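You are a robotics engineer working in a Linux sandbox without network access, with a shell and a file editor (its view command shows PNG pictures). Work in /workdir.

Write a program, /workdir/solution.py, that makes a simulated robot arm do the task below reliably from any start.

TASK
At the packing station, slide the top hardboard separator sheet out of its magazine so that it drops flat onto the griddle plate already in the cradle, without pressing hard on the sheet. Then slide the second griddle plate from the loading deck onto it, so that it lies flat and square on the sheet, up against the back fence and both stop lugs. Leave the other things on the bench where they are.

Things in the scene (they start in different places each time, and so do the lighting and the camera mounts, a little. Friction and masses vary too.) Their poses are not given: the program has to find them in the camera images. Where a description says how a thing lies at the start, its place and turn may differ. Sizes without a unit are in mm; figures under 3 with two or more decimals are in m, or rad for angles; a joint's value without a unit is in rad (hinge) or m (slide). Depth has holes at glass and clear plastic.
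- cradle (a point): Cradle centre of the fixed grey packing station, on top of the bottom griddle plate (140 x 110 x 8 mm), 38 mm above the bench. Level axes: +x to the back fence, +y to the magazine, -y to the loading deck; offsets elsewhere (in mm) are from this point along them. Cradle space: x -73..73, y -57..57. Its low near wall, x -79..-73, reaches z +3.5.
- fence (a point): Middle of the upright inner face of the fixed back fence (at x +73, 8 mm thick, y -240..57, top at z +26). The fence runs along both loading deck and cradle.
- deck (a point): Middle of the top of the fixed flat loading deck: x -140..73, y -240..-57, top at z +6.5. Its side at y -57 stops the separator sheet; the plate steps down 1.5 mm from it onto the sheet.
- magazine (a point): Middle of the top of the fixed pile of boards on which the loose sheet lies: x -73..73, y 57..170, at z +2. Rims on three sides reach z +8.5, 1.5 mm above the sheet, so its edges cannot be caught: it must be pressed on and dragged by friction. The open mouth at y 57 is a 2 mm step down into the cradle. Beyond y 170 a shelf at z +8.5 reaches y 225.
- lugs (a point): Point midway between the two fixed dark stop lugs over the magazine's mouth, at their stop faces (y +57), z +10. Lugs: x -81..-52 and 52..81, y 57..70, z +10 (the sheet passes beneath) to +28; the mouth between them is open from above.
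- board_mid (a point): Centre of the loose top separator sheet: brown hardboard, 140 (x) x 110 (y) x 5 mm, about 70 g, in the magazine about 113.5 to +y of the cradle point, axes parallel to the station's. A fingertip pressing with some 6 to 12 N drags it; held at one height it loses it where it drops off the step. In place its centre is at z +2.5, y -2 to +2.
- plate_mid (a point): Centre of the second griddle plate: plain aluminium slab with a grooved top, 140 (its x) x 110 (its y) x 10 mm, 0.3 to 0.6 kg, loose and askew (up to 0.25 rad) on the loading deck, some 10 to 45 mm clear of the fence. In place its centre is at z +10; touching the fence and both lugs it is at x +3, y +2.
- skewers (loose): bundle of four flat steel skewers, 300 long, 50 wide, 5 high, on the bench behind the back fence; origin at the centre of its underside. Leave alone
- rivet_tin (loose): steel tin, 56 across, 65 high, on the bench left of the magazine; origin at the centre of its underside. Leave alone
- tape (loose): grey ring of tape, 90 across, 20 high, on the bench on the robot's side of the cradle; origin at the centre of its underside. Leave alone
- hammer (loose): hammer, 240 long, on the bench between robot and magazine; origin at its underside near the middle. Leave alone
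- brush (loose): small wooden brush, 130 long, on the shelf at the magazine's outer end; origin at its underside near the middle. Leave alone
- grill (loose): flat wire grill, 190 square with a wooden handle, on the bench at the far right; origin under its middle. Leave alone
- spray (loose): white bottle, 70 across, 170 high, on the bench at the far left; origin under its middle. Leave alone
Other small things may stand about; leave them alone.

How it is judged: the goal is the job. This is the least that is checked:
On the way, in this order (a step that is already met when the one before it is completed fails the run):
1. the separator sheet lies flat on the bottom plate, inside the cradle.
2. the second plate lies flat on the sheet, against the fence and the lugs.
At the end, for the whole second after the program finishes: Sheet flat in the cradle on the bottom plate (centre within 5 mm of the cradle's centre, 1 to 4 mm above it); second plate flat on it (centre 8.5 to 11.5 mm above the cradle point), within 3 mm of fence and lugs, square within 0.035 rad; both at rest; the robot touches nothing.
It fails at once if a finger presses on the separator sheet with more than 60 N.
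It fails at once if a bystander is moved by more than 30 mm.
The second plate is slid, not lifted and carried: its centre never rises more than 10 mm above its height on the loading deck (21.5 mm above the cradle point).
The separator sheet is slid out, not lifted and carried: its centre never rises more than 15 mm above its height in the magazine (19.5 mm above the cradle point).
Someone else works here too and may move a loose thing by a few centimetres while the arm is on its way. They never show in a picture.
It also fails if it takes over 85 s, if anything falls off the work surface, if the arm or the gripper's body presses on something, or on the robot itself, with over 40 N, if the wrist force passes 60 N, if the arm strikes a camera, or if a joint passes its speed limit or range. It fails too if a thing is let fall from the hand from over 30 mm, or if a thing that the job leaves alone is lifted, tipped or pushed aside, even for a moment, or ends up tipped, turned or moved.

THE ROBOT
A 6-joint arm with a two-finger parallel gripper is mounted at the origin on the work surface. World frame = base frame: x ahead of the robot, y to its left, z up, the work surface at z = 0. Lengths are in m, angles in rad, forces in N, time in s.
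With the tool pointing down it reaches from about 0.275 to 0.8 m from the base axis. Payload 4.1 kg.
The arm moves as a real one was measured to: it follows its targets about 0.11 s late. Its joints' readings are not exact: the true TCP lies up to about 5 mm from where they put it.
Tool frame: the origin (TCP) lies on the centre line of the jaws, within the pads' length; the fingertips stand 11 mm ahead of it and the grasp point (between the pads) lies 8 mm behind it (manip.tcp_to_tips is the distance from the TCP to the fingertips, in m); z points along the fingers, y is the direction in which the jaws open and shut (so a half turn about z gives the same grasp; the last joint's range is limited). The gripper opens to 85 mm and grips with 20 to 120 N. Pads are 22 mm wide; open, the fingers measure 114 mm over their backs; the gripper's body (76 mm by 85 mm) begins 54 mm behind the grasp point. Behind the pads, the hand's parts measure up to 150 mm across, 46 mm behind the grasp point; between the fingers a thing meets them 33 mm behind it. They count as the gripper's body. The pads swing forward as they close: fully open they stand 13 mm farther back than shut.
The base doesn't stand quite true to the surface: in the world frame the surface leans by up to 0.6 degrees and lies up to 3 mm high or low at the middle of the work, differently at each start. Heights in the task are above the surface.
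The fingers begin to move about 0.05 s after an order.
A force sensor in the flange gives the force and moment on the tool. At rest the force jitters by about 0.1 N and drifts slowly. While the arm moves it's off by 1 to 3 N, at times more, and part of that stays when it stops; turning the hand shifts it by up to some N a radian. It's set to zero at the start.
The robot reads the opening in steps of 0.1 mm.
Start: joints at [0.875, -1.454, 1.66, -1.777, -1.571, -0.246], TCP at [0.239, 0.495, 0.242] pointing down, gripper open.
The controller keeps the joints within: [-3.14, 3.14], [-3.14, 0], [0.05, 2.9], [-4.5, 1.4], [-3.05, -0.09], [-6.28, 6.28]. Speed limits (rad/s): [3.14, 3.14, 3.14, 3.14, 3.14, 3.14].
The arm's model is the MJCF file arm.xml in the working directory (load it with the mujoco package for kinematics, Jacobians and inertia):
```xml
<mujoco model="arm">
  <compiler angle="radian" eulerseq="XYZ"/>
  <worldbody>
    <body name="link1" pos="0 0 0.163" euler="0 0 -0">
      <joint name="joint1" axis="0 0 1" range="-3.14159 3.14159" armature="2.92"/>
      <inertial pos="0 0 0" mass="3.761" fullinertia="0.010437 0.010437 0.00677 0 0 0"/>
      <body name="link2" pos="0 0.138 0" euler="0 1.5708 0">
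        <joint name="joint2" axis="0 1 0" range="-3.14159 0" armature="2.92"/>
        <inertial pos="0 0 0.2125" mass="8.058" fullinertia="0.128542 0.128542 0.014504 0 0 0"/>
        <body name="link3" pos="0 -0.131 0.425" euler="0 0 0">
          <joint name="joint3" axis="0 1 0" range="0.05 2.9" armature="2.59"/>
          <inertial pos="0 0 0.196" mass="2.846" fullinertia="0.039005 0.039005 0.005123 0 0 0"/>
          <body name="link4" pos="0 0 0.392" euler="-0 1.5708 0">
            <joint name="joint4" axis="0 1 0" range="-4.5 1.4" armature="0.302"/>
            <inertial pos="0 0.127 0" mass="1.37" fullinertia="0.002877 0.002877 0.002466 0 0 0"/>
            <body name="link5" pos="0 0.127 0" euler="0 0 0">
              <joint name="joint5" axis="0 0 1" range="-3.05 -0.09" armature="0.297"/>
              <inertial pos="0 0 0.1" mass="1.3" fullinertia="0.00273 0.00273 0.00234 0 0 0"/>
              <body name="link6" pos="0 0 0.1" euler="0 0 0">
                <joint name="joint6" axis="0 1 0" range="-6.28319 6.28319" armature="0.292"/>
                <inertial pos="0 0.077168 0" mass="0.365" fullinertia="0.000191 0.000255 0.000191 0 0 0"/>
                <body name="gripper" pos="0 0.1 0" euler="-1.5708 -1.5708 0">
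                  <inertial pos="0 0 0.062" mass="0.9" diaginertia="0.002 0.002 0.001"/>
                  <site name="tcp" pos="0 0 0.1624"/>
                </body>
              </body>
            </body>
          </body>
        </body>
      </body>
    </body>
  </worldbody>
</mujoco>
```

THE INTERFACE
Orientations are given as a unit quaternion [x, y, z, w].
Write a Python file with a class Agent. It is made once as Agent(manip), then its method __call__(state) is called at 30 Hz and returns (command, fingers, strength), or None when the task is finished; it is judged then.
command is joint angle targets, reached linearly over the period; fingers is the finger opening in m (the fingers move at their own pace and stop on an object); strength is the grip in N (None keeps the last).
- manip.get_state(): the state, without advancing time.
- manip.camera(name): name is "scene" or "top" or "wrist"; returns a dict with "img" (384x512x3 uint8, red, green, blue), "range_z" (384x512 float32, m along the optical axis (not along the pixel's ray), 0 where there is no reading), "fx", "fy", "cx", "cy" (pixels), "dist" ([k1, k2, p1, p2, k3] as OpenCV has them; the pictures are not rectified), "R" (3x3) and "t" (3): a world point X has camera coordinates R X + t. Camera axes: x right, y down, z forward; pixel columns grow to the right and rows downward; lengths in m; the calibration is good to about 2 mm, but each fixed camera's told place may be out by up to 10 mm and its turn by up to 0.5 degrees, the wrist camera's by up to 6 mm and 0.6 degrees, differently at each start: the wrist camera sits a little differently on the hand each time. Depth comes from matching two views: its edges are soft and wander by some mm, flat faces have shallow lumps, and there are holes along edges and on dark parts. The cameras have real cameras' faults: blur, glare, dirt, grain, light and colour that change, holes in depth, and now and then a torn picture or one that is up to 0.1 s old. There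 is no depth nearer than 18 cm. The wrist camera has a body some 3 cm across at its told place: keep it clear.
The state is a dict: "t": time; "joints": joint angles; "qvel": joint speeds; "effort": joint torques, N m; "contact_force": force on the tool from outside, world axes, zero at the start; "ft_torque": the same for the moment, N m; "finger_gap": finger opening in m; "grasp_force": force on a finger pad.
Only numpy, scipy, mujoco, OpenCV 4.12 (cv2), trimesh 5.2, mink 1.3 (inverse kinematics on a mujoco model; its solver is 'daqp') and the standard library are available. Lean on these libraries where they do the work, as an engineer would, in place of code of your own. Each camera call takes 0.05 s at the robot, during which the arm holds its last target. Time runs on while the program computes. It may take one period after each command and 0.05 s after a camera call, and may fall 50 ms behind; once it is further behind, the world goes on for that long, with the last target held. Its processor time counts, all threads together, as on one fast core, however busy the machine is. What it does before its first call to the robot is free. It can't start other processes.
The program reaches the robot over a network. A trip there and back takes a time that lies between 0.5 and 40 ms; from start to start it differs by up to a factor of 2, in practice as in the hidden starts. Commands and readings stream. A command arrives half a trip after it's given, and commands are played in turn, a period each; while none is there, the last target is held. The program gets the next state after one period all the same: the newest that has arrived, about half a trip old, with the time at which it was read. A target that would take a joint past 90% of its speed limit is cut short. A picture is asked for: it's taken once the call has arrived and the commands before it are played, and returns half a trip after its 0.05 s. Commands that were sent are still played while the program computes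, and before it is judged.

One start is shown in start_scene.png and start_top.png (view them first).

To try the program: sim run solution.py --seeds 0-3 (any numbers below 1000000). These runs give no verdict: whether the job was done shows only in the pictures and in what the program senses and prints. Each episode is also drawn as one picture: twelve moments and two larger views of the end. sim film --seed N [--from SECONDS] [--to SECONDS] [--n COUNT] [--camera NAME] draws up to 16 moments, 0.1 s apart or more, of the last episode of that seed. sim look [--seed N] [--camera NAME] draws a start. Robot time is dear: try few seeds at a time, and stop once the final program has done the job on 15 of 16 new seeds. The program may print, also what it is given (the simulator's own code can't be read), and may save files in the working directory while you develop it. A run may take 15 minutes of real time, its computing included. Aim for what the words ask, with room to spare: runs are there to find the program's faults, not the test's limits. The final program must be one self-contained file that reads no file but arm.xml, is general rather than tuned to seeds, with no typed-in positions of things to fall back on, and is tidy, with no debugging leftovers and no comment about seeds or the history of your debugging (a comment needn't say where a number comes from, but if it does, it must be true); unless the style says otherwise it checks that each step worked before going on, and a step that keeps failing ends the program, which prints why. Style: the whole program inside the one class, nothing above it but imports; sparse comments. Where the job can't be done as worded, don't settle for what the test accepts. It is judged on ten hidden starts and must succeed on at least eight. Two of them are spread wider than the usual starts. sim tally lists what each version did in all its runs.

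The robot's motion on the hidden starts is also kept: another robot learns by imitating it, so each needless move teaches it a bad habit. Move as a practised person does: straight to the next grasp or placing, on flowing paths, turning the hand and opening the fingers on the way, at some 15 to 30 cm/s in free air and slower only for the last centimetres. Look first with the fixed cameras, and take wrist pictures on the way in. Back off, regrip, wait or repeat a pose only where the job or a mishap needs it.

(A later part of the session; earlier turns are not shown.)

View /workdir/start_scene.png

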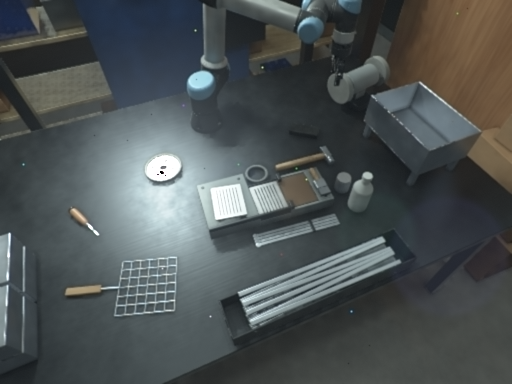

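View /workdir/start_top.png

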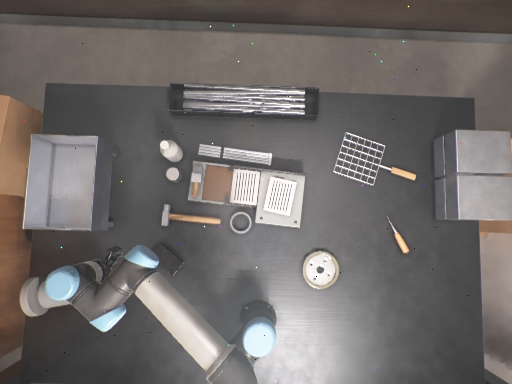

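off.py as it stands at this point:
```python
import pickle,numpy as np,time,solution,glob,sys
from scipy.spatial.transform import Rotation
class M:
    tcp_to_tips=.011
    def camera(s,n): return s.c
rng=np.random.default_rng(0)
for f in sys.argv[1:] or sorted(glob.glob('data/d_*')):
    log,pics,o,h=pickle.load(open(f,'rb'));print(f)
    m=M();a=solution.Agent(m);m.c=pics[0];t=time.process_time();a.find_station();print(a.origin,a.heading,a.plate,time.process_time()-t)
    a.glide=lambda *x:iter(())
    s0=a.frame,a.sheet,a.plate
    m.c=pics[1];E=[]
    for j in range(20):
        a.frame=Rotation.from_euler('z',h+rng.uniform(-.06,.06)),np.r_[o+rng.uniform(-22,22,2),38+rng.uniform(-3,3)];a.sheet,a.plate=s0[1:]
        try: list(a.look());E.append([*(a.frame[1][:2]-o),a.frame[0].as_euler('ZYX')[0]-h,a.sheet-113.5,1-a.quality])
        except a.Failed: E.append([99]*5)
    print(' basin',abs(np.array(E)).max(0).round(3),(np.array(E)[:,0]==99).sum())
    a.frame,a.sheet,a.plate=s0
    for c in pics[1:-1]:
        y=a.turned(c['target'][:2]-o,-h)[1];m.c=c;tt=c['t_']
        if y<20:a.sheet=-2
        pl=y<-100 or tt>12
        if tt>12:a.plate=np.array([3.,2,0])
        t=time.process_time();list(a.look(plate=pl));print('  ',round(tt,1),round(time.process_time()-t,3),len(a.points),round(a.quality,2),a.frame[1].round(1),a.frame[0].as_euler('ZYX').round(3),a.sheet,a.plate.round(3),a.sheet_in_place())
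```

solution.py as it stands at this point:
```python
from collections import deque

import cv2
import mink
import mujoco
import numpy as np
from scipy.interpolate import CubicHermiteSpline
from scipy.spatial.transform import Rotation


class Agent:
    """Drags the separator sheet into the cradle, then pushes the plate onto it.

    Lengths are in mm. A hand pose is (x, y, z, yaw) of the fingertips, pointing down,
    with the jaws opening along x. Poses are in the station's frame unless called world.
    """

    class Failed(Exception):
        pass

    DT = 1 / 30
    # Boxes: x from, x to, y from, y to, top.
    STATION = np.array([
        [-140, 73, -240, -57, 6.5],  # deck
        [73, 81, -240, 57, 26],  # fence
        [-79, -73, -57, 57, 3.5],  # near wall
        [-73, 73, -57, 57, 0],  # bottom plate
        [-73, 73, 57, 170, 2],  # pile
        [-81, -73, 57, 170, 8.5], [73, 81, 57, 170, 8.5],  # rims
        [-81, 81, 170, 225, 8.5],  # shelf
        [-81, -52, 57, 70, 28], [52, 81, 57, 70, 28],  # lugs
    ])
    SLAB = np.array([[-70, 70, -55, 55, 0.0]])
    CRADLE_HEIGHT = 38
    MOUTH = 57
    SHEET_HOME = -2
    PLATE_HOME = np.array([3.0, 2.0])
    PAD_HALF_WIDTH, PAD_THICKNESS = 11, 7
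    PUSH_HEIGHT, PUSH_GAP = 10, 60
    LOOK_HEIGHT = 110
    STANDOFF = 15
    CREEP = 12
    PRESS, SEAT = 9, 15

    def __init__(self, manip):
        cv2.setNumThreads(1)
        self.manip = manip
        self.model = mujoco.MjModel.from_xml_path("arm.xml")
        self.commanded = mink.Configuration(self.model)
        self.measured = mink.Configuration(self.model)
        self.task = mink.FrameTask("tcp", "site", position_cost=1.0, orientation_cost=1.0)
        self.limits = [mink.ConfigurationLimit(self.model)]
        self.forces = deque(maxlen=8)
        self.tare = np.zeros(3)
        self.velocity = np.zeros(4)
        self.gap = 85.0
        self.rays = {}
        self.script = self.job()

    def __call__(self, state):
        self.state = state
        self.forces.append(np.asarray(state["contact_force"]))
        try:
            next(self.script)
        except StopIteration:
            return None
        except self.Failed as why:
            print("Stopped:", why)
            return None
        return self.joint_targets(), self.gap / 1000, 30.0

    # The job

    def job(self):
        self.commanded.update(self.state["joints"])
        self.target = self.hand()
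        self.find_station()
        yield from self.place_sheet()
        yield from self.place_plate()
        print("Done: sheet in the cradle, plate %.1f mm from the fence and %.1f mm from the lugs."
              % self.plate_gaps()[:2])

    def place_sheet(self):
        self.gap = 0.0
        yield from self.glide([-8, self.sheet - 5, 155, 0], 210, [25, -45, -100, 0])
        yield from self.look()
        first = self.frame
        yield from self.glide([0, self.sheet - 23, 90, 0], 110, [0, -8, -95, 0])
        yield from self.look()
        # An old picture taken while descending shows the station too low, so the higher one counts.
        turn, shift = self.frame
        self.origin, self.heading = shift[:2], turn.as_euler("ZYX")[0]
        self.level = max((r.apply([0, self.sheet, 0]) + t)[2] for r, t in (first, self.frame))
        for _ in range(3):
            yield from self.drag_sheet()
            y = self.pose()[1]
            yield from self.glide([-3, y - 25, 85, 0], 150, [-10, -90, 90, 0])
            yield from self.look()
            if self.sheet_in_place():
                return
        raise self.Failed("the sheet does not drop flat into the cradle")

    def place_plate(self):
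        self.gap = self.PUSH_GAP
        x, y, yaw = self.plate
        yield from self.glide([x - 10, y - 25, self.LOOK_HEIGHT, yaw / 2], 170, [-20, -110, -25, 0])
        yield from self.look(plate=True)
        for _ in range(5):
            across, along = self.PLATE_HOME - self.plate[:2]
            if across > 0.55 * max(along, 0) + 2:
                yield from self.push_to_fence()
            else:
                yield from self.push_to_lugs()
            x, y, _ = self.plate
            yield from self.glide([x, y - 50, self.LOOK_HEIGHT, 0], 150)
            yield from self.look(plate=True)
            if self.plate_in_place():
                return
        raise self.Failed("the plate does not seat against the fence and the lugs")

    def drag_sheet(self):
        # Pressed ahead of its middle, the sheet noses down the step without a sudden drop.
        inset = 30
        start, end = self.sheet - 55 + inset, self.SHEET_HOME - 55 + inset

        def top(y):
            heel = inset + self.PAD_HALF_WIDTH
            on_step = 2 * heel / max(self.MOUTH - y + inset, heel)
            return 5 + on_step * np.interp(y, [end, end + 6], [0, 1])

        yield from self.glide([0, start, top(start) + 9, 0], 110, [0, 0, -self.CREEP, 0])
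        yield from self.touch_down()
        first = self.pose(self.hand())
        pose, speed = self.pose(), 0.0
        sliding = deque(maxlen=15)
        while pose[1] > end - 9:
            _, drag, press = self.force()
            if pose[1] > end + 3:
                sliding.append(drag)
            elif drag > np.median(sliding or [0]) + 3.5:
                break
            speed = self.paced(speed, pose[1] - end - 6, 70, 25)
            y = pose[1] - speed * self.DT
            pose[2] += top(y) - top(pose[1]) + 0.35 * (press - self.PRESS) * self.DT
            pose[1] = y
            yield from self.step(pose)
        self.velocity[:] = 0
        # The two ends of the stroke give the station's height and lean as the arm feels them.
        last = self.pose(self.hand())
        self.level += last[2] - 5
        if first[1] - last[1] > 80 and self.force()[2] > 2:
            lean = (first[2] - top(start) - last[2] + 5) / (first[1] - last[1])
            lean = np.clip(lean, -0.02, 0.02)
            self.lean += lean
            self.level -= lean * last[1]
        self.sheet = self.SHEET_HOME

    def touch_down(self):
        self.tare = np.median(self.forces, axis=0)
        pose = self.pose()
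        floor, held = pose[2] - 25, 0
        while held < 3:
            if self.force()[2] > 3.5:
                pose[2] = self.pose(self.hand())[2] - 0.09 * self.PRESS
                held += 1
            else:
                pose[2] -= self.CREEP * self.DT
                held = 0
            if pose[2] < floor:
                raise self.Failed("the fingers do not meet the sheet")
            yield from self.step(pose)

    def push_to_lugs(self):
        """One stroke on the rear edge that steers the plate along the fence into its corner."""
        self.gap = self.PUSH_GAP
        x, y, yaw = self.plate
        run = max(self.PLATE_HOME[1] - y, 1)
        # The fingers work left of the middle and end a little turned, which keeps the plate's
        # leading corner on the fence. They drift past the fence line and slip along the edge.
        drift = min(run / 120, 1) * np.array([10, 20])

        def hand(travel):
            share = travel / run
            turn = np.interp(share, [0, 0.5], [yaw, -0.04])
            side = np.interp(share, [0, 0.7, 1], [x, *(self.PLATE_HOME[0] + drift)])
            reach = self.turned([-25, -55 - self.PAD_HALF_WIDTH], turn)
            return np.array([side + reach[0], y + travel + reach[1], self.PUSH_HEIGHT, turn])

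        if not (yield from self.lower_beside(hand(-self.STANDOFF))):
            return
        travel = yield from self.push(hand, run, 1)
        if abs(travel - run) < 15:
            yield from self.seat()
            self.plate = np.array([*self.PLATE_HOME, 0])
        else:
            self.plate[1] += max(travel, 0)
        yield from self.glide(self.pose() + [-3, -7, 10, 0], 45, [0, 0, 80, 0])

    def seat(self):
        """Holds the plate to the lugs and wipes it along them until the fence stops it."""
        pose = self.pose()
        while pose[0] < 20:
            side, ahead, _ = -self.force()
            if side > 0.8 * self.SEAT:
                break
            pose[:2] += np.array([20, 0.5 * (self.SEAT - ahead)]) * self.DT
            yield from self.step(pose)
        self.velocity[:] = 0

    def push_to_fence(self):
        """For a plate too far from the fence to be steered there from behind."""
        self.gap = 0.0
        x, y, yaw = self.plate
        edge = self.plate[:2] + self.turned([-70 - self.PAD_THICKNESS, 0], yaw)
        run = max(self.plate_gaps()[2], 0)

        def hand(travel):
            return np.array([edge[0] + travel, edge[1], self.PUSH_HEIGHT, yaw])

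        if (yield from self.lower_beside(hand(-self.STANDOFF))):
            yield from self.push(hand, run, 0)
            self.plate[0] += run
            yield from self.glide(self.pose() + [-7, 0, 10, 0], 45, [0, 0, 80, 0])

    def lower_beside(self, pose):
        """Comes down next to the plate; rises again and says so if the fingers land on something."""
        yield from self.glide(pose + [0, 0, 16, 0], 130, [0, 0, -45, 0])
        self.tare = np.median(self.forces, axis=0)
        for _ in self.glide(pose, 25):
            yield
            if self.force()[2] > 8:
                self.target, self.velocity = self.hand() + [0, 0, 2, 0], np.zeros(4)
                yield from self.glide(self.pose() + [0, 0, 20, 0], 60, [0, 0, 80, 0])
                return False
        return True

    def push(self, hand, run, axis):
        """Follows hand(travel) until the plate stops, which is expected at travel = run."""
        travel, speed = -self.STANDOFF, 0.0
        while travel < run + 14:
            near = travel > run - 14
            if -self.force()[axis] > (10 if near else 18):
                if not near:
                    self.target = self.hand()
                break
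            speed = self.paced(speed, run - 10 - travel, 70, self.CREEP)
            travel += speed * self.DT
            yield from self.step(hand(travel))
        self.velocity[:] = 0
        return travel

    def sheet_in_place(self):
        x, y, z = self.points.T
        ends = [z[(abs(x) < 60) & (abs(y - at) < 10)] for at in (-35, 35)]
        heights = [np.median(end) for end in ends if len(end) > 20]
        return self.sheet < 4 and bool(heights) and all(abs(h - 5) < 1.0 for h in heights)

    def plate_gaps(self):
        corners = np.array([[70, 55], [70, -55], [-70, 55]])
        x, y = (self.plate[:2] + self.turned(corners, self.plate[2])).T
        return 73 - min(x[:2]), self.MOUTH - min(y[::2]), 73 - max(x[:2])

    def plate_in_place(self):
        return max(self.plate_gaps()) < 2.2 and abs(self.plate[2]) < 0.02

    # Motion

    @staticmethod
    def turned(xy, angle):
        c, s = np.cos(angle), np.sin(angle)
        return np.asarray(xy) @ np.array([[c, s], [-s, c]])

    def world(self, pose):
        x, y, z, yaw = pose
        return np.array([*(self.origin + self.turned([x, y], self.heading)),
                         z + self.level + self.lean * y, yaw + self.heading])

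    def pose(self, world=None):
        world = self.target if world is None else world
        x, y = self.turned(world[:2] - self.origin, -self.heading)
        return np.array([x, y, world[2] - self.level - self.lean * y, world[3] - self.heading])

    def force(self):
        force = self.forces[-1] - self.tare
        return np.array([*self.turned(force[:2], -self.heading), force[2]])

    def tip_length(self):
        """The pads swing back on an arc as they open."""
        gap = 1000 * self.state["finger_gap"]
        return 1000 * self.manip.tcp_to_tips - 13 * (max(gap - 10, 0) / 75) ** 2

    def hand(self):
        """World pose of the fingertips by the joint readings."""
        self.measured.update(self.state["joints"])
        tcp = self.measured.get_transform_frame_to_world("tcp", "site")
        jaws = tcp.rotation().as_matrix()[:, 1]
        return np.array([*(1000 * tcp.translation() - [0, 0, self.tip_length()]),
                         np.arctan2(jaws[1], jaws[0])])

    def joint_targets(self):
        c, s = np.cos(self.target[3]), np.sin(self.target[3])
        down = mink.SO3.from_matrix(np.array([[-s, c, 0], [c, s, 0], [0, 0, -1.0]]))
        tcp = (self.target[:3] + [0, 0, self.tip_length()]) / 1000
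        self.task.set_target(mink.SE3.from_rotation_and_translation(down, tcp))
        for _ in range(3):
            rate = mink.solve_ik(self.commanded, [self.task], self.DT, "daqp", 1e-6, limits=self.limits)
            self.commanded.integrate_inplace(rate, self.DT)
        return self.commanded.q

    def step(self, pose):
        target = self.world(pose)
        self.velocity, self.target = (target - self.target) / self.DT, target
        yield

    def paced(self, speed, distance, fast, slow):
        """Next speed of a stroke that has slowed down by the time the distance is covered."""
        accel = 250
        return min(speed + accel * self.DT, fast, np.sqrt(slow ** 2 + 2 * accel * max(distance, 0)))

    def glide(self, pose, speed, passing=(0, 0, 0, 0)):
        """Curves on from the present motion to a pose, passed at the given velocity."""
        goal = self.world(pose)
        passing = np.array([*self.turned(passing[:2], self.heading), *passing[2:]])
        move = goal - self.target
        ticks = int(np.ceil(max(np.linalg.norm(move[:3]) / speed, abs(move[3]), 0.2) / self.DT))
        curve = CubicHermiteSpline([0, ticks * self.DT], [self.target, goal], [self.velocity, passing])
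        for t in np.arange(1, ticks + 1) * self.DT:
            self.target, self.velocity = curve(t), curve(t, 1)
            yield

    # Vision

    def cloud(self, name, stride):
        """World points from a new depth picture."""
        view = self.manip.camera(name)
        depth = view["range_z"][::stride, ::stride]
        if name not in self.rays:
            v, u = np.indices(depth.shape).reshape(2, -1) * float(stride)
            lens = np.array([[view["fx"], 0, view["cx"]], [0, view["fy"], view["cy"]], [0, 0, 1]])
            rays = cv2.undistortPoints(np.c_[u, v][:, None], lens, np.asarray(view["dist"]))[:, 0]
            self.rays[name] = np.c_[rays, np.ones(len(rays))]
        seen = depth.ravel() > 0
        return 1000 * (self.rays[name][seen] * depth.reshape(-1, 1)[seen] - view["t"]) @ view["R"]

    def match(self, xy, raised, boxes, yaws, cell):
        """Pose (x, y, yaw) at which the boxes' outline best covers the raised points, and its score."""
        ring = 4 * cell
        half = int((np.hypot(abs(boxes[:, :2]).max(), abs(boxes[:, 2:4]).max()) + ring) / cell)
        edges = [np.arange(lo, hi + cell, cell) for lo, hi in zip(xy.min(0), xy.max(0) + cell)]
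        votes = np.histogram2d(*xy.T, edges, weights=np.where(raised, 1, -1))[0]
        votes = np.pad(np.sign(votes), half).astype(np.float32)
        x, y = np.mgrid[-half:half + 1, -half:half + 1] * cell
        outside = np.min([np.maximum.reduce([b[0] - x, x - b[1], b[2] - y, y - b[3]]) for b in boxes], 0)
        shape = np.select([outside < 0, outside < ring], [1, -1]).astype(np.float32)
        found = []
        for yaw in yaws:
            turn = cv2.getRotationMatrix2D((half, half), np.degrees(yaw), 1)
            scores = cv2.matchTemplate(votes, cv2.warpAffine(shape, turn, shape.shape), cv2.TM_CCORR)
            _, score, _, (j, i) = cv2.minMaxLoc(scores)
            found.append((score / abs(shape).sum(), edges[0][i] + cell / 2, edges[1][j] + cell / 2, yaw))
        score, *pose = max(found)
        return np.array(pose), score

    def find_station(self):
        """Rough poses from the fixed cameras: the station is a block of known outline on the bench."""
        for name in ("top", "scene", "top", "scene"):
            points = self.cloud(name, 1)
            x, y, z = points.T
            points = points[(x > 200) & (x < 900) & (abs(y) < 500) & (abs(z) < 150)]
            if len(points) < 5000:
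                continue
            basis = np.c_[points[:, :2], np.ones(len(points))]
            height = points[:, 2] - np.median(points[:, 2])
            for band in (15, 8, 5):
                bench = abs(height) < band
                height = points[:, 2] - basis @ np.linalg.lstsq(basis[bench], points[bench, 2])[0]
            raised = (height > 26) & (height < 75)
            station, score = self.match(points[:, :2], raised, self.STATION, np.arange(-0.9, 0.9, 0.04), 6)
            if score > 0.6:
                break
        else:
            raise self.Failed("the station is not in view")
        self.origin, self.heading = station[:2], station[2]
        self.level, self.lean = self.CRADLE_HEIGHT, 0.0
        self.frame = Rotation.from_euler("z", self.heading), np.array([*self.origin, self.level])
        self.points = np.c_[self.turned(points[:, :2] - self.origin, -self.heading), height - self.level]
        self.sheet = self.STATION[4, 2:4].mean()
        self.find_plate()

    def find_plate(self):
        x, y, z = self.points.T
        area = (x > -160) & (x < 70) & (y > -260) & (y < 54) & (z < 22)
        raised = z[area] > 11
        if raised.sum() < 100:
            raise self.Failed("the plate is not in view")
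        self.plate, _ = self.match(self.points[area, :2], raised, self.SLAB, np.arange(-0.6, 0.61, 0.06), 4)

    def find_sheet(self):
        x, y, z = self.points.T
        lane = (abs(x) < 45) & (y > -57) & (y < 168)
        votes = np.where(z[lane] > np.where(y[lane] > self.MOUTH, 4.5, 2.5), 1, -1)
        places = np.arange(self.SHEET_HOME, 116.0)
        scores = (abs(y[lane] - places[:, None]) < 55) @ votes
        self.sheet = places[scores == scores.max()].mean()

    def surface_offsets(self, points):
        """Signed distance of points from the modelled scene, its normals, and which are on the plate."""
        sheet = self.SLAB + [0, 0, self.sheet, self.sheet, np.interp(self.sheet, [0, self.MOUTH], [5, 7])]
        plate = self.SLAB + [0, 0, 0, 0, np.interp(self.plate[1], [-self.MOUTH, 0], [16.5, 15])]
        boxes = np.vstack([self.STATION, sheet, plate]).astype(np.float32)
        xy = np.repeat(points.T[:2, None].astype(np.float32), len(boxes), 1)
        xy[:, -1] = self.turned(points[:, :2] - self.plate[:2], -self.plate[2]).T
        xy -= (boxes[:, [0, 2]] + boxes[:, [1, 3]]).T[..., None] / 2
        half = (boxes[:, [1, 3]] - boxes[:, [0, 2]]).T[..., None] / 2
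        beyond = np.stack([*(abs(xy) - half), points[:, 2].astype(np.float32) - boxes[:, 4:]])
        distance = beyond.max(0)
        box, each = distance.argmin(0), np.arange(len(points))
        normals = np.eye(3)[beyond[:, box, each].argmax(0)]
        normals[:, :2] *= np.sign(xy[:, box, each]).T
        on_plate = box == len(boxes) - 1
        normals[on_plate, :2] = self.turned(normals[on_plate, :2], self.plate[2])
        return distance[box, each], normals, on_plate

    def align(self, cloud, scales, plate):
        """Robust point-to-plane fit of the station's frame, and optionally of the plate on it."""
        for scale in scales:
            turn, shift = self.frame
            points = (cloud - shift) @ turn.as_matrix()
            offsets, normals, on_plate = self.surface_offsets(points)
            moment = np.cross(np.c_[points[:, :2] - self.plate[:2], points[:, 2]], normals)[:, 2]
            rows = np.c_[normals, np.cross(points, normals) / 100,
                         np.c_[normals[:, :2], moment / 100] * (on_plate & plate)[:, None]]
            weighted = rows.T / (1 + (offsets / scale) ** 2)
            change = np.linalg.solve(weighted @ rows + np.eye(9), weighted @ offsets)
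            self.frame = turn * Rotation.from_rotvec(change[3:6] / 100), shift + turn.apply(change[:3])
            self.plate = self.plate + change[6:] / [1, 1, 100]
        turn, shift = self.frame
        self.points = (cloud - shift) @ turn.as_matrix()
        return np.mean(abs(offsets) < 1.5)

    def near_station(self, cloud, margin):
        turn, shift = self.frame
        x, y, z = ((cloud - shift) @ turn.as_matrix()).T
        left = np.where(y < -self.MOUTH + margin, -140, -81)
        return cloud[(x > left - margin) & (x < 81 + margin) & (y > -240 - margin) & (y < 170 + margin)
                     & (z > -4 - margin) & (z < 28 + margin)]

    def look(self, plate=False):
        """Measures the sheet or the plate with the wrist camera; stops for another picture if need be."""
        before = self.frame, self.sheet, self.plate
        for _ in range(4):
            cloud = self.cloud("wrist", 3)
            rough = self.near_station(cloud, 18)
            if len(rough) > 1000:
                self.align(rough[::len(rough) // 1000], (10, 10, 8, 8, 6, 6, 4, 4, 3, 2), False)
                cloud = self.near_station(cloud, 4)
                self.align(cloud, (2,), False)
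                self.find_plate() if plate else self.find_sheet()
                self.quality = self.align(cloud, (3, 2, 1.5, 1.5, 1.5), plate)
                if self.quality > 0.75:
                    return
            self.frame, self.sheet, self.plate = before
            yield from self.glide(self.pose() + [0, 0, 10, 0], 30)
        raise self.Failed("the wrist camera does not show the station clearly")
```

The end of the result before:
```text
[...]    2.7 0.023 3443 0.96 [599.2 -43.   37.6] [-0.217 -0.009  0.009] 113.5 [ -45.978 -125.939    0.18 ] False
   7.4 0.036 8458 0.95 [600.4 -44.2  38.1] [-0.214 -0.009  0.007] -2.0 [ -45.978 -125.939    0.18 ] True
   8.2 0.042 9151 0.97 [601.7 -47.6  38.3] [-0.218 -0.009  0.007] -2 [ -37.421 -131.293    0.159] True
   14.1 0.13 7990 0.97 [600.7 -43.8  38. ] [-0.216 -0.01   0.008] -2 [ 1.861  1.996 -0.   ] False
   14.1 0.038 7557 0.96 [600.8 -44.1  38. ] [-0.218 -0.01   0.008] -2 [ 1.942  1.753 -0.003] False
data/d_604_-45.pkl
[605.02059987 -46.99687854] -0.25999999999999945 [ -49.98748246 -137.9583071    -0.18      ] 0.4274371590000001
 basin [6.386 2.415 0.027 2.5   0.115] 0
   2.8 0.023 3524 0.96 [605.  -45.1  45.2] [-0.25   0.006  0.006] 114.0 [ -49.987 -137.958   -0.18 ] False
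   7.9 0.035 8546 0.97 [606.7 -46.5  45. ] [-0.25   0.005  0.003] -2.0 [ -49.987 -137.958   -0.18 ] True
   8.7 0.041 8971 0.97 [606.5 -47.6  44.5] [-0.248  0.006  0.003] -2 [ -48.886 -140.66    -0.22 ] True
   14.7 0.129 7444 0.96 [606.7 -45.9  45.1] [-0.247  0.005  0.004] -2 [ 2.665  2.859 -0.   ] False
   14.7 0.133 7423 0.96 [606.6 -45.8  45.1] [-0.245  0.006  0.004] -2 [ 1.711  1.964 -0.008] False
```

```bash
cd /workdir; python - <<'E'
s=open('solution.py').read()
def rep(a,b):
    global s
    assert s.count(a)==1,a
    s=s.replace(a,b)
rep("zip(xy.min(0), xy.max(0) + cell)","zip(xy.min(0) - ring, xy.max(0) + ring)")
rep("np.pad(np.sign(votes), half).astype","np.sign(votes).astype")
rep("cv2.matchTemplate(votes, cv2.warpAffine(shape, turn, shape.shape), cv2.TM_CCORR)","cv2.filter2D(votes, -1, cv2.warpAffine(shape, turn, shape.shape), borderType=cv2.BORDER_CONSTANT)")
rep("(10, 10, 8, 8, 6, 6, 4, 4, 3, 2), False)","np.geomspace(12, 2, 30), False)")
rep('''            if self.plate_in_place():
                return
''','''            if not self.plate_in_place():
                yield from self.look(plate=True)
            if self.plate_in_place():
                return
''')
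rep("< 2.2 and abs(self.plate[2]) < 0.02","< 2.4 and abs(self.plate[2]) < 0.022")
open('solution.py','w').write(s)
E
python off.py
```

```text
data/d_590_4.pkl
[593.01593741  19.02886382] 0.22000000000000097 [-3.39306084e+01 -1.33937295e+02 -1.20000000e-01] 1.135792718
 basin [6.988 2.835 0.014 0.5   0.109] 0
   3.1 0.035 3187 0.96 [590.5   4.4  41.7] [ 0.209  0.005 -0.001] 113.0 [-3.39310e+01 -1.33937e+02 -1.20000e-01] False
   3.4 0.057 3387 0.96 [590.9   4.   41.7] [ 0.212  0.006 -0.   ] 114.0 [-3.39310e+01 -1.33937e+02 -1.20000e-01] False
   3.8 0.049 3266 0.95 [590.8   4.6  41.8] [ 0.216  0.007 -0.001] 112.5 [-3.39310e+01 -1.33937e+02 -1.20000e-01] False
   9.1 0.068 8147 0.97 [592.8   3.2  41. ] [ 0.214  0.006 -0.004] -1.0 [-3.39310e+01 -1.33937e+02 -1.20000e-01] True
   9.9 0.175 9000 0.96 [593.3   2.7  40.7] [ 0.215  0.007 -0.004] -2 [-2.93730e+01 -1.36891e+02 -1.20000e-01] True
   15.7 0.159 7628 0.96 [592.5   4.   41.1] [ 0.217  0.006 -0.003] -2 [ 3.1    2.081 -0.009] False
   15.7 0.17 7497 0.96 [592.5   4.   41.1] [ 0.216  0.006 -0.003] -2 [ 2.044  0.382 -0.006] False
data/d_599_-42.pkl
[605.01407797 -40.98789711] -0.17999999999999938 [ -45.97774564 -125.93922519    0.18      ] 1.0908226379999997
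 basin [7.081 1.312 0.021 1.    0.096] 0
   2.7 0.041 3444 0.96 [599.2 -43.   37.6] [-0.217 -0.009  0.009] 113.5 [ -45.978 -125.939    0.18 ] False
   7.4 0.055 8458 0.95 [600.4 -44.1  38.1] [-0.213 -0.009  0.007] -2.0 [ -45.978 -125.939    0.18 ] True
   8.2 0.168 9149 0.97 [601.7 -47.7  38.3] [-0.218 -0.009  0.007] -2 [ -37.423 -131.228    0.159] True
   14.1 0.176 7990 0.97 [600.7 -43.8  38. ] [-0.216 -0.01   0.008] -2 [ 1.861  1.996 -0.   ] False
   14.1 0.214 7555 0.96 [600.8 -44.1  38. ] [-0.218 -0.01   0.008] -2 [ 1.946  1.753 -0.003] False
data/d_604_-45.pkl
[605.02059987 -46.99687854] -0.25999999999999945 [ -49.98748246 -137.9583071    -0.18      ] 1.1124726989999996
 basin [6.508 1.77  0.01  1.5   0.107] 0
   2.8 0.059 3525 0.96 [605.  -45.1  45.2] [-0.25   0.006  0.006] 114.0 [ -49.987 -137.958   -0.18 ] False
   7.9 0.076 8546 0.97 [606.7 -46.5  45. ] [-0.25   0.005  0.003] -2.0 [ -49.987 -137.958   -0.18 ] True
   8.7 0.213 8971 0.97 [606.5 -47.6  44.5] [-0.248  0.006  0.003] -2 [ -48.888 -140.673   -0.22 ] True
   14.7 0.213 7444 0.96 [606.7 -45.9  45.1] [-0.247  0.005  0.004] -2 [ 2.665  2.859 -0.   ] False
   14.7 0.179 7423 0.96 [606.6 -45.8  45.1] [-0.245  0.006  0.004] -2 [ 1.711  1.964 -0.008] False
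```

```bash
cd /workdir; python - <<'E'
s=open('solution.py').read()
def rep(a,b):
    global s
    assert s.count(a)==1,a
    s=s.replace(a,b)
rep("cv2.filter2D(votes, -1, cv2.warpAffine(shape, turn, shape.shape), borderType=cv2.BORDER_CONSTANT)",'correlate(votes, cv2.warpAffine(shape, turn, shape.shape), "same", "fft")')
rep("from scipy.spatial","from scipy.signal import correlate\nfrom scipy.spatial")
rep('''        seen = depth.ravel() > 0
''','''        # Pixels on a jump in depth hang in the air between the two surfaces.
        jump = cv2.morphologyEx(view["range_z"], cv2.MORPH_GRADIENT, np.ones((3, 3)))[::stride, ::stride]
        seen = (jump < 0.03 * depth).ravel()
''')
open('solution.py','w').write(s)
E
python off.py
```

```text
data/d_590_4.pkl
[593.01593741  19.02886382] 0.22000000000000097 [-3.39306084e+01 -1.33937295e+02 -1.20000000e-01] 0.5254359430000002
 basin [5.911 3.11  0.027 1.5   0.106] 0
   3.1 0.07 2941 0.97 [590.5   4.4  41.7] [ 0.208  0.005 -0.001] 113.0 [-3.39310e+01 -1.33937e+02 -1.20000e-01] False
   3.4 0.078 3115 0.96 [591.    4.   41.7] [ 0.212  0.007 -0.   ] 114.0 [-3.39310e+01 -1.33937e+02 -1.20000e-01] False
   3.8 0.067 3010 0.95 [590.    4.8  41.7] [ 0.21   0.007 -0.001] 111.0 [-3.39310e+01 -1.33937e+02 -1.20000e-01] False
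   9.1 0.076 7322 0.97 [592.8   3.2  41. ] [ 0.214  0.006 -0.003] -1.0 [-3.39310e+01 -1.33937e+02 -1.20000e-01] True
   9.9 0.11 8266 0.97 [593.2   2.9  40.7] [ 0.215  0.006 -0.004] -2 [-3.02820e+01 -1.35877e+02 -1.12000e-01] True
   15.7 0.178 6947 0.97 [592.6   3.7  41.1] [ 0.216  0.006 -0.003] -2 [2.641e+00 3.960e-01 2.000e-03] False
   15.7 0.15 6795 0.97 [592.8   3.   41.1] [ 0.21   0.006 -0.003] -2 [ 1.546  1.274 -0.005] False
data/d_599_-42.pkl
[605.01407797 -40.98789711] -0.21999999999999942 [ -41.91462178 -125.99707169    0.24      ] 0.6060145639999996
 basin [5.277 0.657 0.021 1.5   0.1  ] 0
   2.7 0.047 3195 0.96 [598.7 -42.8  37.6] [-0.218 -0.009  0.01 ] 113.5 [ -41.915 -125.997    0.24 ] False
   7.4 0.06 7698 0.96 [600.4 -44.6  38.1] [-0.215 -0.009  0.007] -1.0 [ -41.915 -125.997    0.24 ] True
   8.2 0.079 8486 0.97 [601.8 -47.5  38.3] [-0.219 -0.01   0.007] -2 [ -37.109 -131.915    0.166] True
   14.1 0.076 7285 0.97 [600.7 -43.8  38. ] [-0.216 -0.01   0.008] -2 [1.961 1.612 0.013] False
   14.1 0.07 6904 0.97 [600.7 -44.4  38. ] [-0.219 -0.01   0.008] -2 [2.374 0.9   0.006] False
data/d_604_-45.pkl
[605.02059987 -46.99687854] -0.25999999999999945 [ -49.98748246 -137.71966965   -0.18      ] 0.4963086490000004
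 basin [1.477 0.513 0.008 1.5   0.076] 0
   2.8 0.043 3248 0.96 [605.  -45.1  45.2] [-0.251  0.006  0.006] 114.0 [ -49.987 -137.72    -0.18 ] False
   7.9 0.061 7835 0.97 [606.6 -46.4  45. ] [-0.25   0.005  0.003] -2.0 [ -49.987 -137.72    -0.18 ] True
   8.7 0.072 8239 0.97 [606.3 -47.8  44.5] [-0.247  0.006  0.003] -2 [ -48.12  -140.33    -0.213] True
   14.7 0.068 6661 0.97 [606.7 -45.9  45.1] [-0.247  0.006  0.004] -2 [1.921 1.195 0.005] False
   14.7 0.067 6607 0.97 [606.5 -46.2  45.1] [-0.247  0.006  0.004] -2 [ 3.06   1.434 -0.023] False
```

```bash
cd /workdir; python - <<'E'
s=open('solution.py').read()
a=s.index("        # Pixels on a jump");b=s.index("        return 1000 * (self.rays")
s=s[:a]+"        seen = depth.ravel() > 0\n"+s[b:]
s=s.replace("(z > -4 - margin)","(z > -4 - margin / 2)")
s=s.replace("np.geomspace(12, 2, 30)","np.geomspace(20, 2, 24)")
open('solution.py','w').write(s)
E
python off.py | grep -v '^  *[0-9]'
cat > loc.py <<'E'
exec(open('off.py').read().split('for f in')[0])
import cv2
log,pics,o,h=pickle.load(open('data/d_599_-42.pkl','rb'))
m=M();a=solution.Agent(m);m.c=pics[0];a.find_station();m.c=pics[1];a.glide=lambda *x:iter(())
for dx,dy in((-20,0),(20,0),(0,20),(0,-20),(10,0),(-10,0)):
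  a.frame=Rotation.from_euler('z',h),np.r_[o+a.turned([dx,dy],h),38];a.sheet=113.5
  r=a.near_station(a.cloud('wrist',3),18);r=r[::len(r)//1000];out=[]
  for sc in np.geomspace(20,2,24).reshape(6,4): a.align(r,sc,False);out.append(a.turned(a.frame[1][:2]-o,-h).round(1).tolist())
  print(dx,dy,len(r),out)
E
python loc.py
```

```text
data/d_590_4.pkl
[593.01593741  19.02886382] 0.22000000000000097 [-3.39306084e+01 -1.33937295e+02 -1.20000000e-01] 0.6111622859999999
 basin [6.963 2.834 0.024 1.5   0.109] 0
data/d_599_-42.pkl
[605.01407797 -40.98789711] -0.17999999999999938 [ -45.97774564 -125.93922519    0.18      ] 1.0423399289999997
 basin [6.959e+00 1.314e+00 6.000e-03 1.500e+00 9.700e-02] 0
data/d_604_-45.pkl
[605.02059987 -46.99687854] -0.25999999999999945 [ -49.98748246 -137.9583071    -0.18      ] 0.7195805560000004
 basin [6.366 1.794 0.01  1.5   0.108] 0
-20 0 1259 [[-6.4, -0.2], [-5.7, -0.2], [-5.7, -0.0], [-5.2, -0.0], [-4.2, -0.1], [-1.0, -0.2]]
20 0 1263 [[2.2, -0.4], [0.7, -0.3], [0.3, -0.3], [0.1, -0.3], [-0.1, -0.3], [-0.2, -0.2]]
0 20 1102 [[0.6, 10.9], [1.3, 6.1], [0.3, 2.6], [-0.1, 0.5], [-0.2, 0.0], [-0.3, -0.1]]
0 -20 1098 [[0.5, -4.9], [0.5, -0.8], [0.5, -0.7], [0.3, -0.7], [0.3, -0.7], [0.2, -0.7]]
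10 0 1277 [[0.6, -0.1], [0.1, 0.1], [0.0, 0.1], [-0.1, 0.0], [-0.1, 0.0], [-0.1, 0.1]]
-10 0 1277 [[-2.7, 0.1], [0.3, 0.2], [0.2, 0.2], [0.1, 0.2], [-0.0, 0.2], [-0.1, 0.1]]
```

```bash
cd /workdir; python - <<'E'
s=open('solution.py').read()
def rep(a,b):
    global s
    assert s.count(a)==1,a
    s=s.replace(a,b)
rep("np.geomspace(20, 2, 24)","np.geomspace(8, 1.5, 24)")
rep('''        turn, shift = self.frame
        self.origin, self.heading = shift[:2], turn.as_euler("ZYX")[0]
''','')
rep('''                if self.quality > 0.75:
                    return
''','''                if self.quality > 0.8:
                    turn, shift = self.frame
                    self.fixes.append([*shift[:2], turn.as_euler("ZYX")[0]])
                    fix = np.median(self.fixes, axis=0)
                    self.origin, self.heading = fix[:2], fix[2]
                    return
''')
rep('''        self.rays = {}
''','''        self.rays = {}
        self.fixes = []
''')
open('solution.py','w').write(s)
E
sed -i 's/try: list(a.look());/try: list(a.look());list(a.look());/' off.py; python off.py | grep basin; cat solution.py devtail.py > dev.py; sim run dev.py --seeds 3-8 | grep -v drawn
```

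```text
 basin [0.223 1.236 0.014 0.5   0.04 ] 0
 basin [0.098 0.037 0.001 0.    0.043] 0
 basin [0.178 0.163 0.008 1.5   0.045] 0
seed 3: ran (24.57 s, 0.19 s of it while the program computed)
  peaks (forces smoothed over 0.04 s; joint_speed as a share of its limit): {'wrist_N': 35.58, 'joint_speed': 0.27}
  printed:
    top [617. -35.] 0.06 [ -41.95 -141.93   -0.24] ms 367
    look t=2.9 {} ms 52 q 0.95 frame [613.7 -23.   43.2] [ 0.032 -0.01   0.001] sheet 114.0 plate [ -41.948 -141.934   -0.24 ] lvl 38.0 0.0000
    look t=3.6 {} ms 40 q 0.97 frame [614.3 -23.   42.8] [ 0.031 -0.01   0.   ] sheet 115.0 plate [ -41.948 -141.934   -0.24 ] lvl 38.0 0.0000
    look t=8.2 {} ms 65 q 0.97 frame [615.9 -24.   42.5] [ 0.033 -0.01  -0.002] sheet -2.0 plate [ -41.948 -141.934   -0.24 ] lvl 39.5 0.0025
    look t=9.0 {'plate': True} ms 72 q 0.89 frame [616.6 -23.8  42.2] [ 0.029 -0.009 -0.002] sheet -2.0 plate [ -32.59  -135.017    0.175] lvl 39.5 0.0025
    look t=11.1 {'plate': True} ms 136 q 0.84 frame [616.6 -28.9  41.8] [ 0.034 -0.01  -0.003] sheet -2.0 plate [ -33.933 -133.066    0.192] lvl 39.5 0.0025
    look t=11.1 {'plate': True} ms 72 q 0.84 frame [616.8 -27.1  41.9] [ 0.032 -0.01  -0.003] sheet -2.0 plate [ -43.932 -137.032    0.178] lvl 39.5 0.0025
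    look t=13.2 {'plate': True} ms 68 q 0.85 frame [617.2 -31.   41.9] [ 0.029 -0.01  -0.002] sheet -2.0 plate [ -33.711 -143.377   -0.171] lvl 39.5 0.0025
    look t=13.2 {'plate': True} ms 83 q 0.85 frame [616.8 -29.7  41.9] [ 0.032 -0.01  -0.002] sheet -2.0 plate [ -34.256 -142.356   -0.16 ] lvl 39.5 0.0025
    look t=15.3 {'plate': True} ms 72 q 0.84 frame [616.9 -27.   41.9] [ 0.032 -0.009 -0.002] sheet -2.0 plate [ -34.414 -147.036   -0.166] lvl 39.5 0.0025
    look t=15.3 {'plate': True} ms 68 q 0.84 frame [616.8 -24.1  41.9] [ 0.032 -0.009 -0.002] sheet -2.0 plate [ -34.099 -149.895   -0.171] lvl 39.5 0.0025
    look t=17.5 {'plate': True} ms 66 q 0.84 frame [616.8 -23.1  41.8] [ 0.032 -0.01  -0.003] sheet -2.0 plate [-3.44840e+01 -1.52132e+02 -1.17000e-01] lvl 39.5 0.0025
    look t=17.5 {'plate': True} ms 68 q 0.81 frame [616.9 -24.6  42.1] [ 0.032 -0.009 -0.001] sheet -2.0 plate [ -26.478 -159.786    0.16 ] lvl 39.5 0.0025
    look t=23.1 {'plate': True} ms 128 q 0.80 frame [615.8 -23.5  43. ] [ 0.031 -0.012 -0.002] sheet -2.0 plate [ 18.37  -13.253   0.112] lvl 39.5 0.0025
    look t=23.1 {'plate': True} ms 72 q 0.80 frame [615.7 -23.3  43. ] [ 0.033 -0.012 -0.002] sheet -2.0 plate [ 18.291 -12.428   0.139] lvl 39.5 0.0025
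    Stopped: the plate does not seat against the fence and the lugs
    data/d_616_-24.pkl
seed 4: ran (15.37 s, 0.19 s of it while the program computed)
  peaks (forces smoothed over 0.04 s; joint_speed as a share of its limit): {'wrist_N': 22.69, 'joint_speed': 0.22}
  printed:
    top [593. -11.] -0.22 [ -49.94 -137.85    0.36] ms 377
    look t=2.9 {} ms 71 q 0.96 frame [597.5 -10.2  39.4] [-0.215  0.004 -0.004] sheet 114.0 plate [ -49.939 -137.847    0.36 ] lvl 38.0 0.0000
    look t=3.6 {} ms 40 q 0.97 frame [598.  -10.7  39.2] [-0.216  0.004 -0.003] sheet 115.0 plate [ -49.939 -137.847    0.36 ] lvl 38.0 0.0000
    look t=7.6 {} ms 46 q 0.96 frame [598.8 -11.3  38.9] [-0.214  0.003 -0.006] sheet -2.0 plate [ -49.939 -137.847    0.36 ] lvl 43.3 -0.0015
    look t=8.4 {'plate': True} ms 82 q 0.97 frame [598.6 -12.1  38.6] [-0.215  0.002 -0.007] sheet -2.0 plate [ -40.571 -136.383    0.234] lvl 43.3 -0.0015
    look t=13.9 {'plate': True} ms 68 q 0.97 frame [598.7 -11.2  39. ] [-0.212  0.003 -0.005] sheet -2.0 plate [ 2.473  1.931 -0.005] lvl 43.3 -0.0015
    Done: sheet in the cradle, plate 0.8 mm from the fence and 0.4 mm from the lugs.
    data/d_598_-11.pkl
seed 5: ran (23.02 s, 0.19 s of it while the program computed)
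  peaks (forces smoothed over 0.04 s; joint_speed as a share of its limit): {'wrist_N': 30.95, 'joint_speed': 0.33}
  printed:
    top [533.   1.] -0.1 [ -37.97 -133.77    0.3 ] ms 379
    look t=2.6 {} ms 60 q 0.95 frame [533.4  12.6  36.7] [-0.128 -0.003  0.011] sheet 113.0 plate [ -37.975 -133.771    0.3  ] lvl 38.0 0.0000
    look t=3.3 {} ms 39 q 0.97 frame [533.9  12.4  36.5] [-0.124 -0.004  0.011] sheet 112.0 plate [ -37.975 -133.771    0.3  ] lvl 38.0 0.0000
    look t=7.5 {} ms 56 q 0.96 frame [536.2  10.8  36.8] [-0.121 -0.004  0.008] sheet -2.0 plate [ -37.975 -133.771    0.3  ] lvl 39.6 0.0084
    look t=8.3 {'plate': True} ms 74 q 0.90 frame [536.4   9.4  36.9] [-0.121 -0.003  0.008] sheet -2.0 plate [-2.21690e+01 -1.29179e+02 -8.00000e-03] lvl 39.6 0.0084
    look t=10.4 {'plate': True} ms 84 q 0.85 frame [537.9   8.6  36.9] [-0.123 -0.004  0.008] sheet -2.0 plate [-3.6800e+01 -1.3158e+02 -4.6000e-02] lvl 39.6 0.0084
    look t=10.4 {'plate': True} ms 72 q 0.86 frame [537.6   8.7  37. ] [-0.121 -0.004  0.008] sheet -2.0 plate [ -28.841 -142.509    0.334] lvl 39.6 0.0084
    look t=12.5 {'plate': True} ms 92 q 0.84 frame [538.    9.4  36.9] [-0.123 -0.004  0.008] sheet -2.0 plate [ -27.874 -145.721    0.297] lvl 39.6 0.0084
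    look t=12.5 {'plate': True} ms 68 q 0.84 frame [538.    9.9  36.9] [-0.122 -0.004  0.008] sheet -2.0 plate [ -29.971 -145.615    0.297] lvl 39.6 0.0084
    look t=14.6 {'plate': True} ms 64 q 0.80 frame [538.2  10.5  37.1] [-0.123 -0.004  0.009] sheet -2.0 plate [-2.43080e+01 -1.57237e+02 -3.00000e-02] lvl 39.6 0.0084
    look t=14.6 {'plate': True} ms 99 q 0.83 frame [538.2  13.2  37. ] [-0.12  -0.003  0.008] sheet -2.0 plate [ -28.183 -151.514    0.242] lvl 39.6 0.0084
    look t=16.7 {'plate': True} ms 101 q 0.81 frame [537.9  10.5  37. ] [-0.12  -0.004  0.009] sheet -2.0 plate [-3.37220e+01 -1.57231e+02  1.40000e-02] lvl 39.6 0.0084
    look t=16.7 {'plate': True} ms 85 q 0.80 frame [538.7  14.4  37. ] [-0.122 -0.004  0.009] sheet -2.0 plate [-2.29470e+01 -1.61114e+02 -3.50000e-02] lvl 39.6 0.0084
    look t=21.5 {'plate': True} ms 126 q 0.84 frame [537.2  17.6  37. ] [-0.117 -0.005  0.007] sheet -2.0 plate [ 24.6   -28.779  -0.071] lvl 39.6 0.0084
    look t=21.5 {'plate': True} ms 246 q 0.84 frame [538.2  29.3  36.9] [-0.114 -0.004  0.006] sheet -2.0 plate [ 27.701 -40.538  -0.061] lvl 39.6 0.0084
    Stopped: the plate does not seat against the fence and the lugs
    data/d_537_10.pkl
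seed 6: ran (20.49 s, 0.3 s of it while the program computed)
  peaks (forces smoothed over 0.04 s; joint_speed as a share of its limit): {'wrist_N': 31.09, 'joint_speed': 0.29}
  printed:
    top [473.  85.] -0.06 [ -17.96 -125.94   -0.24] ms 358
    look t=2.1 {} ms 56 q 0.95 frame [471.8  92.5  48.6] [-0.071  0.007  0.   ] sheet 113.0 plate [ -17.957 -125.941   -0.24 ] lvl 38.0 0.0000
    look t=2.8 {} ms 48 q 0.97 frame [472.4  92.8  48.2] [-0.07   0.007  0.001] sheet 113.5 plate [ -17.957 -125.941   -0.24 ] lvl 38.0 0.0000
    look t=7.5 {} ms 60 q 0.95 frame [473.5  91.4  48. ] [-0.072  0.006 -0.001] sheet -2.0 plate [ -17.957 -125.941   -0.24 ] lvl 43.2 0.0017
    look t=8.2 {'plate': True} ms 84 q 0.91 frame [473.6  87.2  47.9] [-0.071  0.006 -0.001] sheet -2.0 plate [-7.20200e+00 -1.34148e+02 -1.32000e-01] lvl 43.2 0.0017
    look t=10.3 {'plate': True} ms 91 q 0.85 frame [474.3  86.9  47.5] [-0.073  0.006 -0.003] sheet -2.0 plate [  -8.142 -136.737   -0.143] lvl 43.2 0.0017
    look t=10.3 {'plate': True} ms 72 q 0.85 frame [474.4  88.4  47.5] [-0.074  0.006 -0.003] sheet -2.0 plate [  -7.926 -138.123   -0.141] lvl 43.2 0.0017
    look t=12.5 {'plate': True} ms 68 q 0.83 frame [473.6  81.6  47.4] [-0.071  0.007 -0.003] sheet -2.0 plate [-7.17800e+00 -1.32716e+02 -8.00000e-02] lvl 43.2 0.0017
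    look t=12.5 {'plate': True} ms 88 q 0.84 frame [473.5  82.   47.5] [-0.07   0.007 -0.003] sheet -2.0 plate [-7.47800e+00 -1.33749e+02 -8.90000e-02] lvl 43.2 0.0017
    look t=14.6 {'plate': True} ms 88 q 0.85 frame [473.8  82.5  47.5] [-0.073  0.006 -0.003] sheet -2.0 plate [  -7.316 -132.926   -0.137] lvl 43.2 0.0017
    look t=14.6 {'plate': True} ms 123 q 0.85 frame [474.   84.   47.5] [-0.072  0.006 -0.003] sheet -2.0 plate [-7.43200e+00 -1.35935e+02 -8.30000e-02] lvl 43.2 0.0017
    look t=16.7 {'plate': True} ms 179 q 0.84 frame [473.8  79.5  47.5] [-0.073  0.006 -0.003] sheet -2.0 plate [-6.91600e+00 -1.31163e+02 -8.10000e-02] lvl 43.2 0.0017
    look t=16.7 {'plate': True} ms 139 q 0.84 frame [474.   80.9  47.5] [-0.074  0.006 -0.003] sheet -2.0 plate [-7.35000e+00 -1.32618e+02 -8.70000e-02] lvl 43.2 0.0017
    look t=18.9 {'plate': True} ms 256 q 0.84 frame [473.7  81.5  47.4] [-0.072  0.006 -0.003] sheet -2.0 plate [-6.70500e+00 -1.34302e+02 -8.20000e-02] lvl 43.2 0.0017
    look t=18.9 {'plate': True} ms 180 q 0.84 frame [474.6  83.9  47.6] [-0.076  0.007 -0.003] sheet -2.0 plate [-7.25500e+00 -1.36729e+02 -8.60000e-02] lvl 43.2 0.0017
    Stopped: the plate does not seat against the fence and the lugs
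    data/d_473_83.pkl
seed 7: ran (20.76 s, 0.21 s of it while the program computed)
  peaks (forces smoothed over 0.04 s; joint_speed as a share of its limit): {'wrist_N': 23.65, 'joint_speed': 0.3}
  printed:
    top [575.  -5.] 0.1 [ -66.   -145.92   -0.6 ] ms 421
    look t=2.7 {} ms 44 q 0.96 frame [571.8  -2.2  42.5] [ 0.069 -0.012  0.003] sheet 113.0 plate [ -65.995 -145.919   -0.6  ] lvl 38.0 0.0000
    look t=3.4 {} ms 48 q 0.97 frame [571.3  -1.6  42.5] [ 0.066 -0.012  0.003] sheet 114.0 plate [ -65.995 -145.919   -0.6  ] lvl 38.0 0.0000
    look t=7.7 {} ms 104 q 0.95 frame [571.7  -1.9  41.9] [ 0.072 -0.012  0.   ] sheet -2.0 plate [ -65.995 -145.919   -0.6  ] lvl 42.2 0.0075
    look t=8.6 {'plate': True} ms 68 q 0.90 frame [572.1  -2.8  41.1] [ 0.068 -0.009 -0.001] sheet -2.0 plate [-5.99400e+01 -1.42221e+02 -6.00000e-03] lvl 42.2 0.0075
    look t=10.7 {'plate': True} ms 132 q 0.84 frame [572.6  -6.6  40.8] [ 0.068 -0.011 -0.001] sheet -2.0 plate [-5.93850e+01 -1.40949e+02  8.00000e-03] lvl 42.2 0.0075
    look t=10.7 {'plate': True} ms 172 q 0.85 frame [572.7  -7.1  40.8] [ 0.067 -0.011 -0.001] sheet -2.0 plate [-5.92500e+01 -1.40695e+02  9.00000e-03] lvl 42.2 0.0075
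    look t=12.9 {'plate': True} ms 108 q 0.84 frame [572.8  -7.3  40.8] [ 0.068 -0.011 -0.001] sheet -2.0 plate [-5.76820e+01 -1.39974e+02  1.30000e-02] lvl 42.2 0.0075
    look t=12.9 {'plate': True} ms 104 q 0.84 frame [573.2 -11.4  40.9] [ 0.066 -0.011 -0.001] sheet -2.0 plate [-5.7540e+01 -1.3608e+02  1.5000e-02] lvl 42.2 0.0075
    look t=15.0 {'plate': True} ms 76 q 0.85 frame [572.8 -10.9  40.9] [ 0.068 -0.011 -0.001] sheet -2.0 plate [-5.8725e+01 -1.3725e+02  1.2000e-02] lvl 42.2 0.0075
    look t=15.0 {'plate': True} ms 136 q 0.85 frame [572.6  -8.6  40.9] [ 0.068 -0.011 -0.001] sheet -2.0 plate [-5.88930e+01 -1.39771e+02  1.10000e-02] lvl 42.2 0.0075
    look t=17.1 {'plate': True} ms 132 q 0.84 frame [572.7 -10.2  40.8] [ 0.069 -0.011 -0.002] sheet -2.0 plate [-5.84940e+01 -1.37566e+02  1.10000e-02] lvl 42.2 0.0075
    look t=17.1 {'plate': True} ms 172 q 0.84 frame [573.  -14.6  40.8] [ 0.068 -0.011 -0.002] sheet -2.0 plate [-5.88070e+01 -1.35223e+02  1.00000e-02] lvl 42.2 0.0075
    look t=19.2 {'plate': True} ms 136 q 0.84 frame [573.2 -12.7  40.9] [ 0.066 -0.011 -0.001] sheet -2.0 plate [-5.85290e+01 -1.37713e+02  1.70000e-02] lvl 42.2 0.0075
    look t=19.2 {'plate': True} ms 124 q 0.85 frame [572.8 -10.1  40.8] [ 0.068 -0.011 -0.001] sheet -2.0 plate [-5.8220e+01 -1.3872e+02  1.6000e-02] lvl 42.2 0.0075
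    Stopped: the plate does not seat against the fence and the lugs
    data/d_572_-7.pkl
seed 8: ran (15.62 s)
  peaks (forces smoothed over 0.04 s; joint_speed as a share of its limit): {'wrist_N': 21.93, 'joint_speed': 0.31}
  printed:
    top [563. 121.] 0.14 [-4.5960e+01 -1.5799e+02 -1.2000e-01] ms 272
    look t=2.0 {} ms 64 q 0.95 frame [556.6 127.5  43. ] [ 0.13  -0.005 -0.   ] sheet 114.0 plate [-4.59580e+01 -1.57992e+02 -1.20000e-01] lvl 38.0 0.0000
    look t=2.7 {} ms 80 q 0.97 frame [556.7 127.3  42.6] [ 0.13  -0.006 -0.001] sheet 114.0 plate [-4.59580e+01 -1.57992e+02 -1.20000e-01] lvl 38.0 0.0000
    look t=7.3 {} ms 112 q 0.98 frame [558.3 126.7  42.3] [ 0.129 -0.006 -0.002] sheet -2.0 plate [-4.59580e+01 -1.57992e+02 -1.20000e-01] lvl 40.2 0.0007
    look t=8.1 {'plate': True} ms 112 q 0.96 frame [559.9 125.6  42.5] [ 0.13  -0.006 -0.003] sheet -2.0 plate [-3.54850e+01 -1.58502e+02 -1.43000e-01] lvl 40.2 0.0007
    look t=14.2 {'plate': True} ms 124 q 0.96 frame [558.7 127.1  42.4] [ 0.131 -0.006 -0.002] sheet -2.0 plate [ 3.234  1.827 -0.004] lvl 40.2 0.0007
    Done: sheet in the cradle, plate -0.0 mm from the fence and 0.4 mm from the lugs.
    data/d_558_127.pkl
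6 run
```

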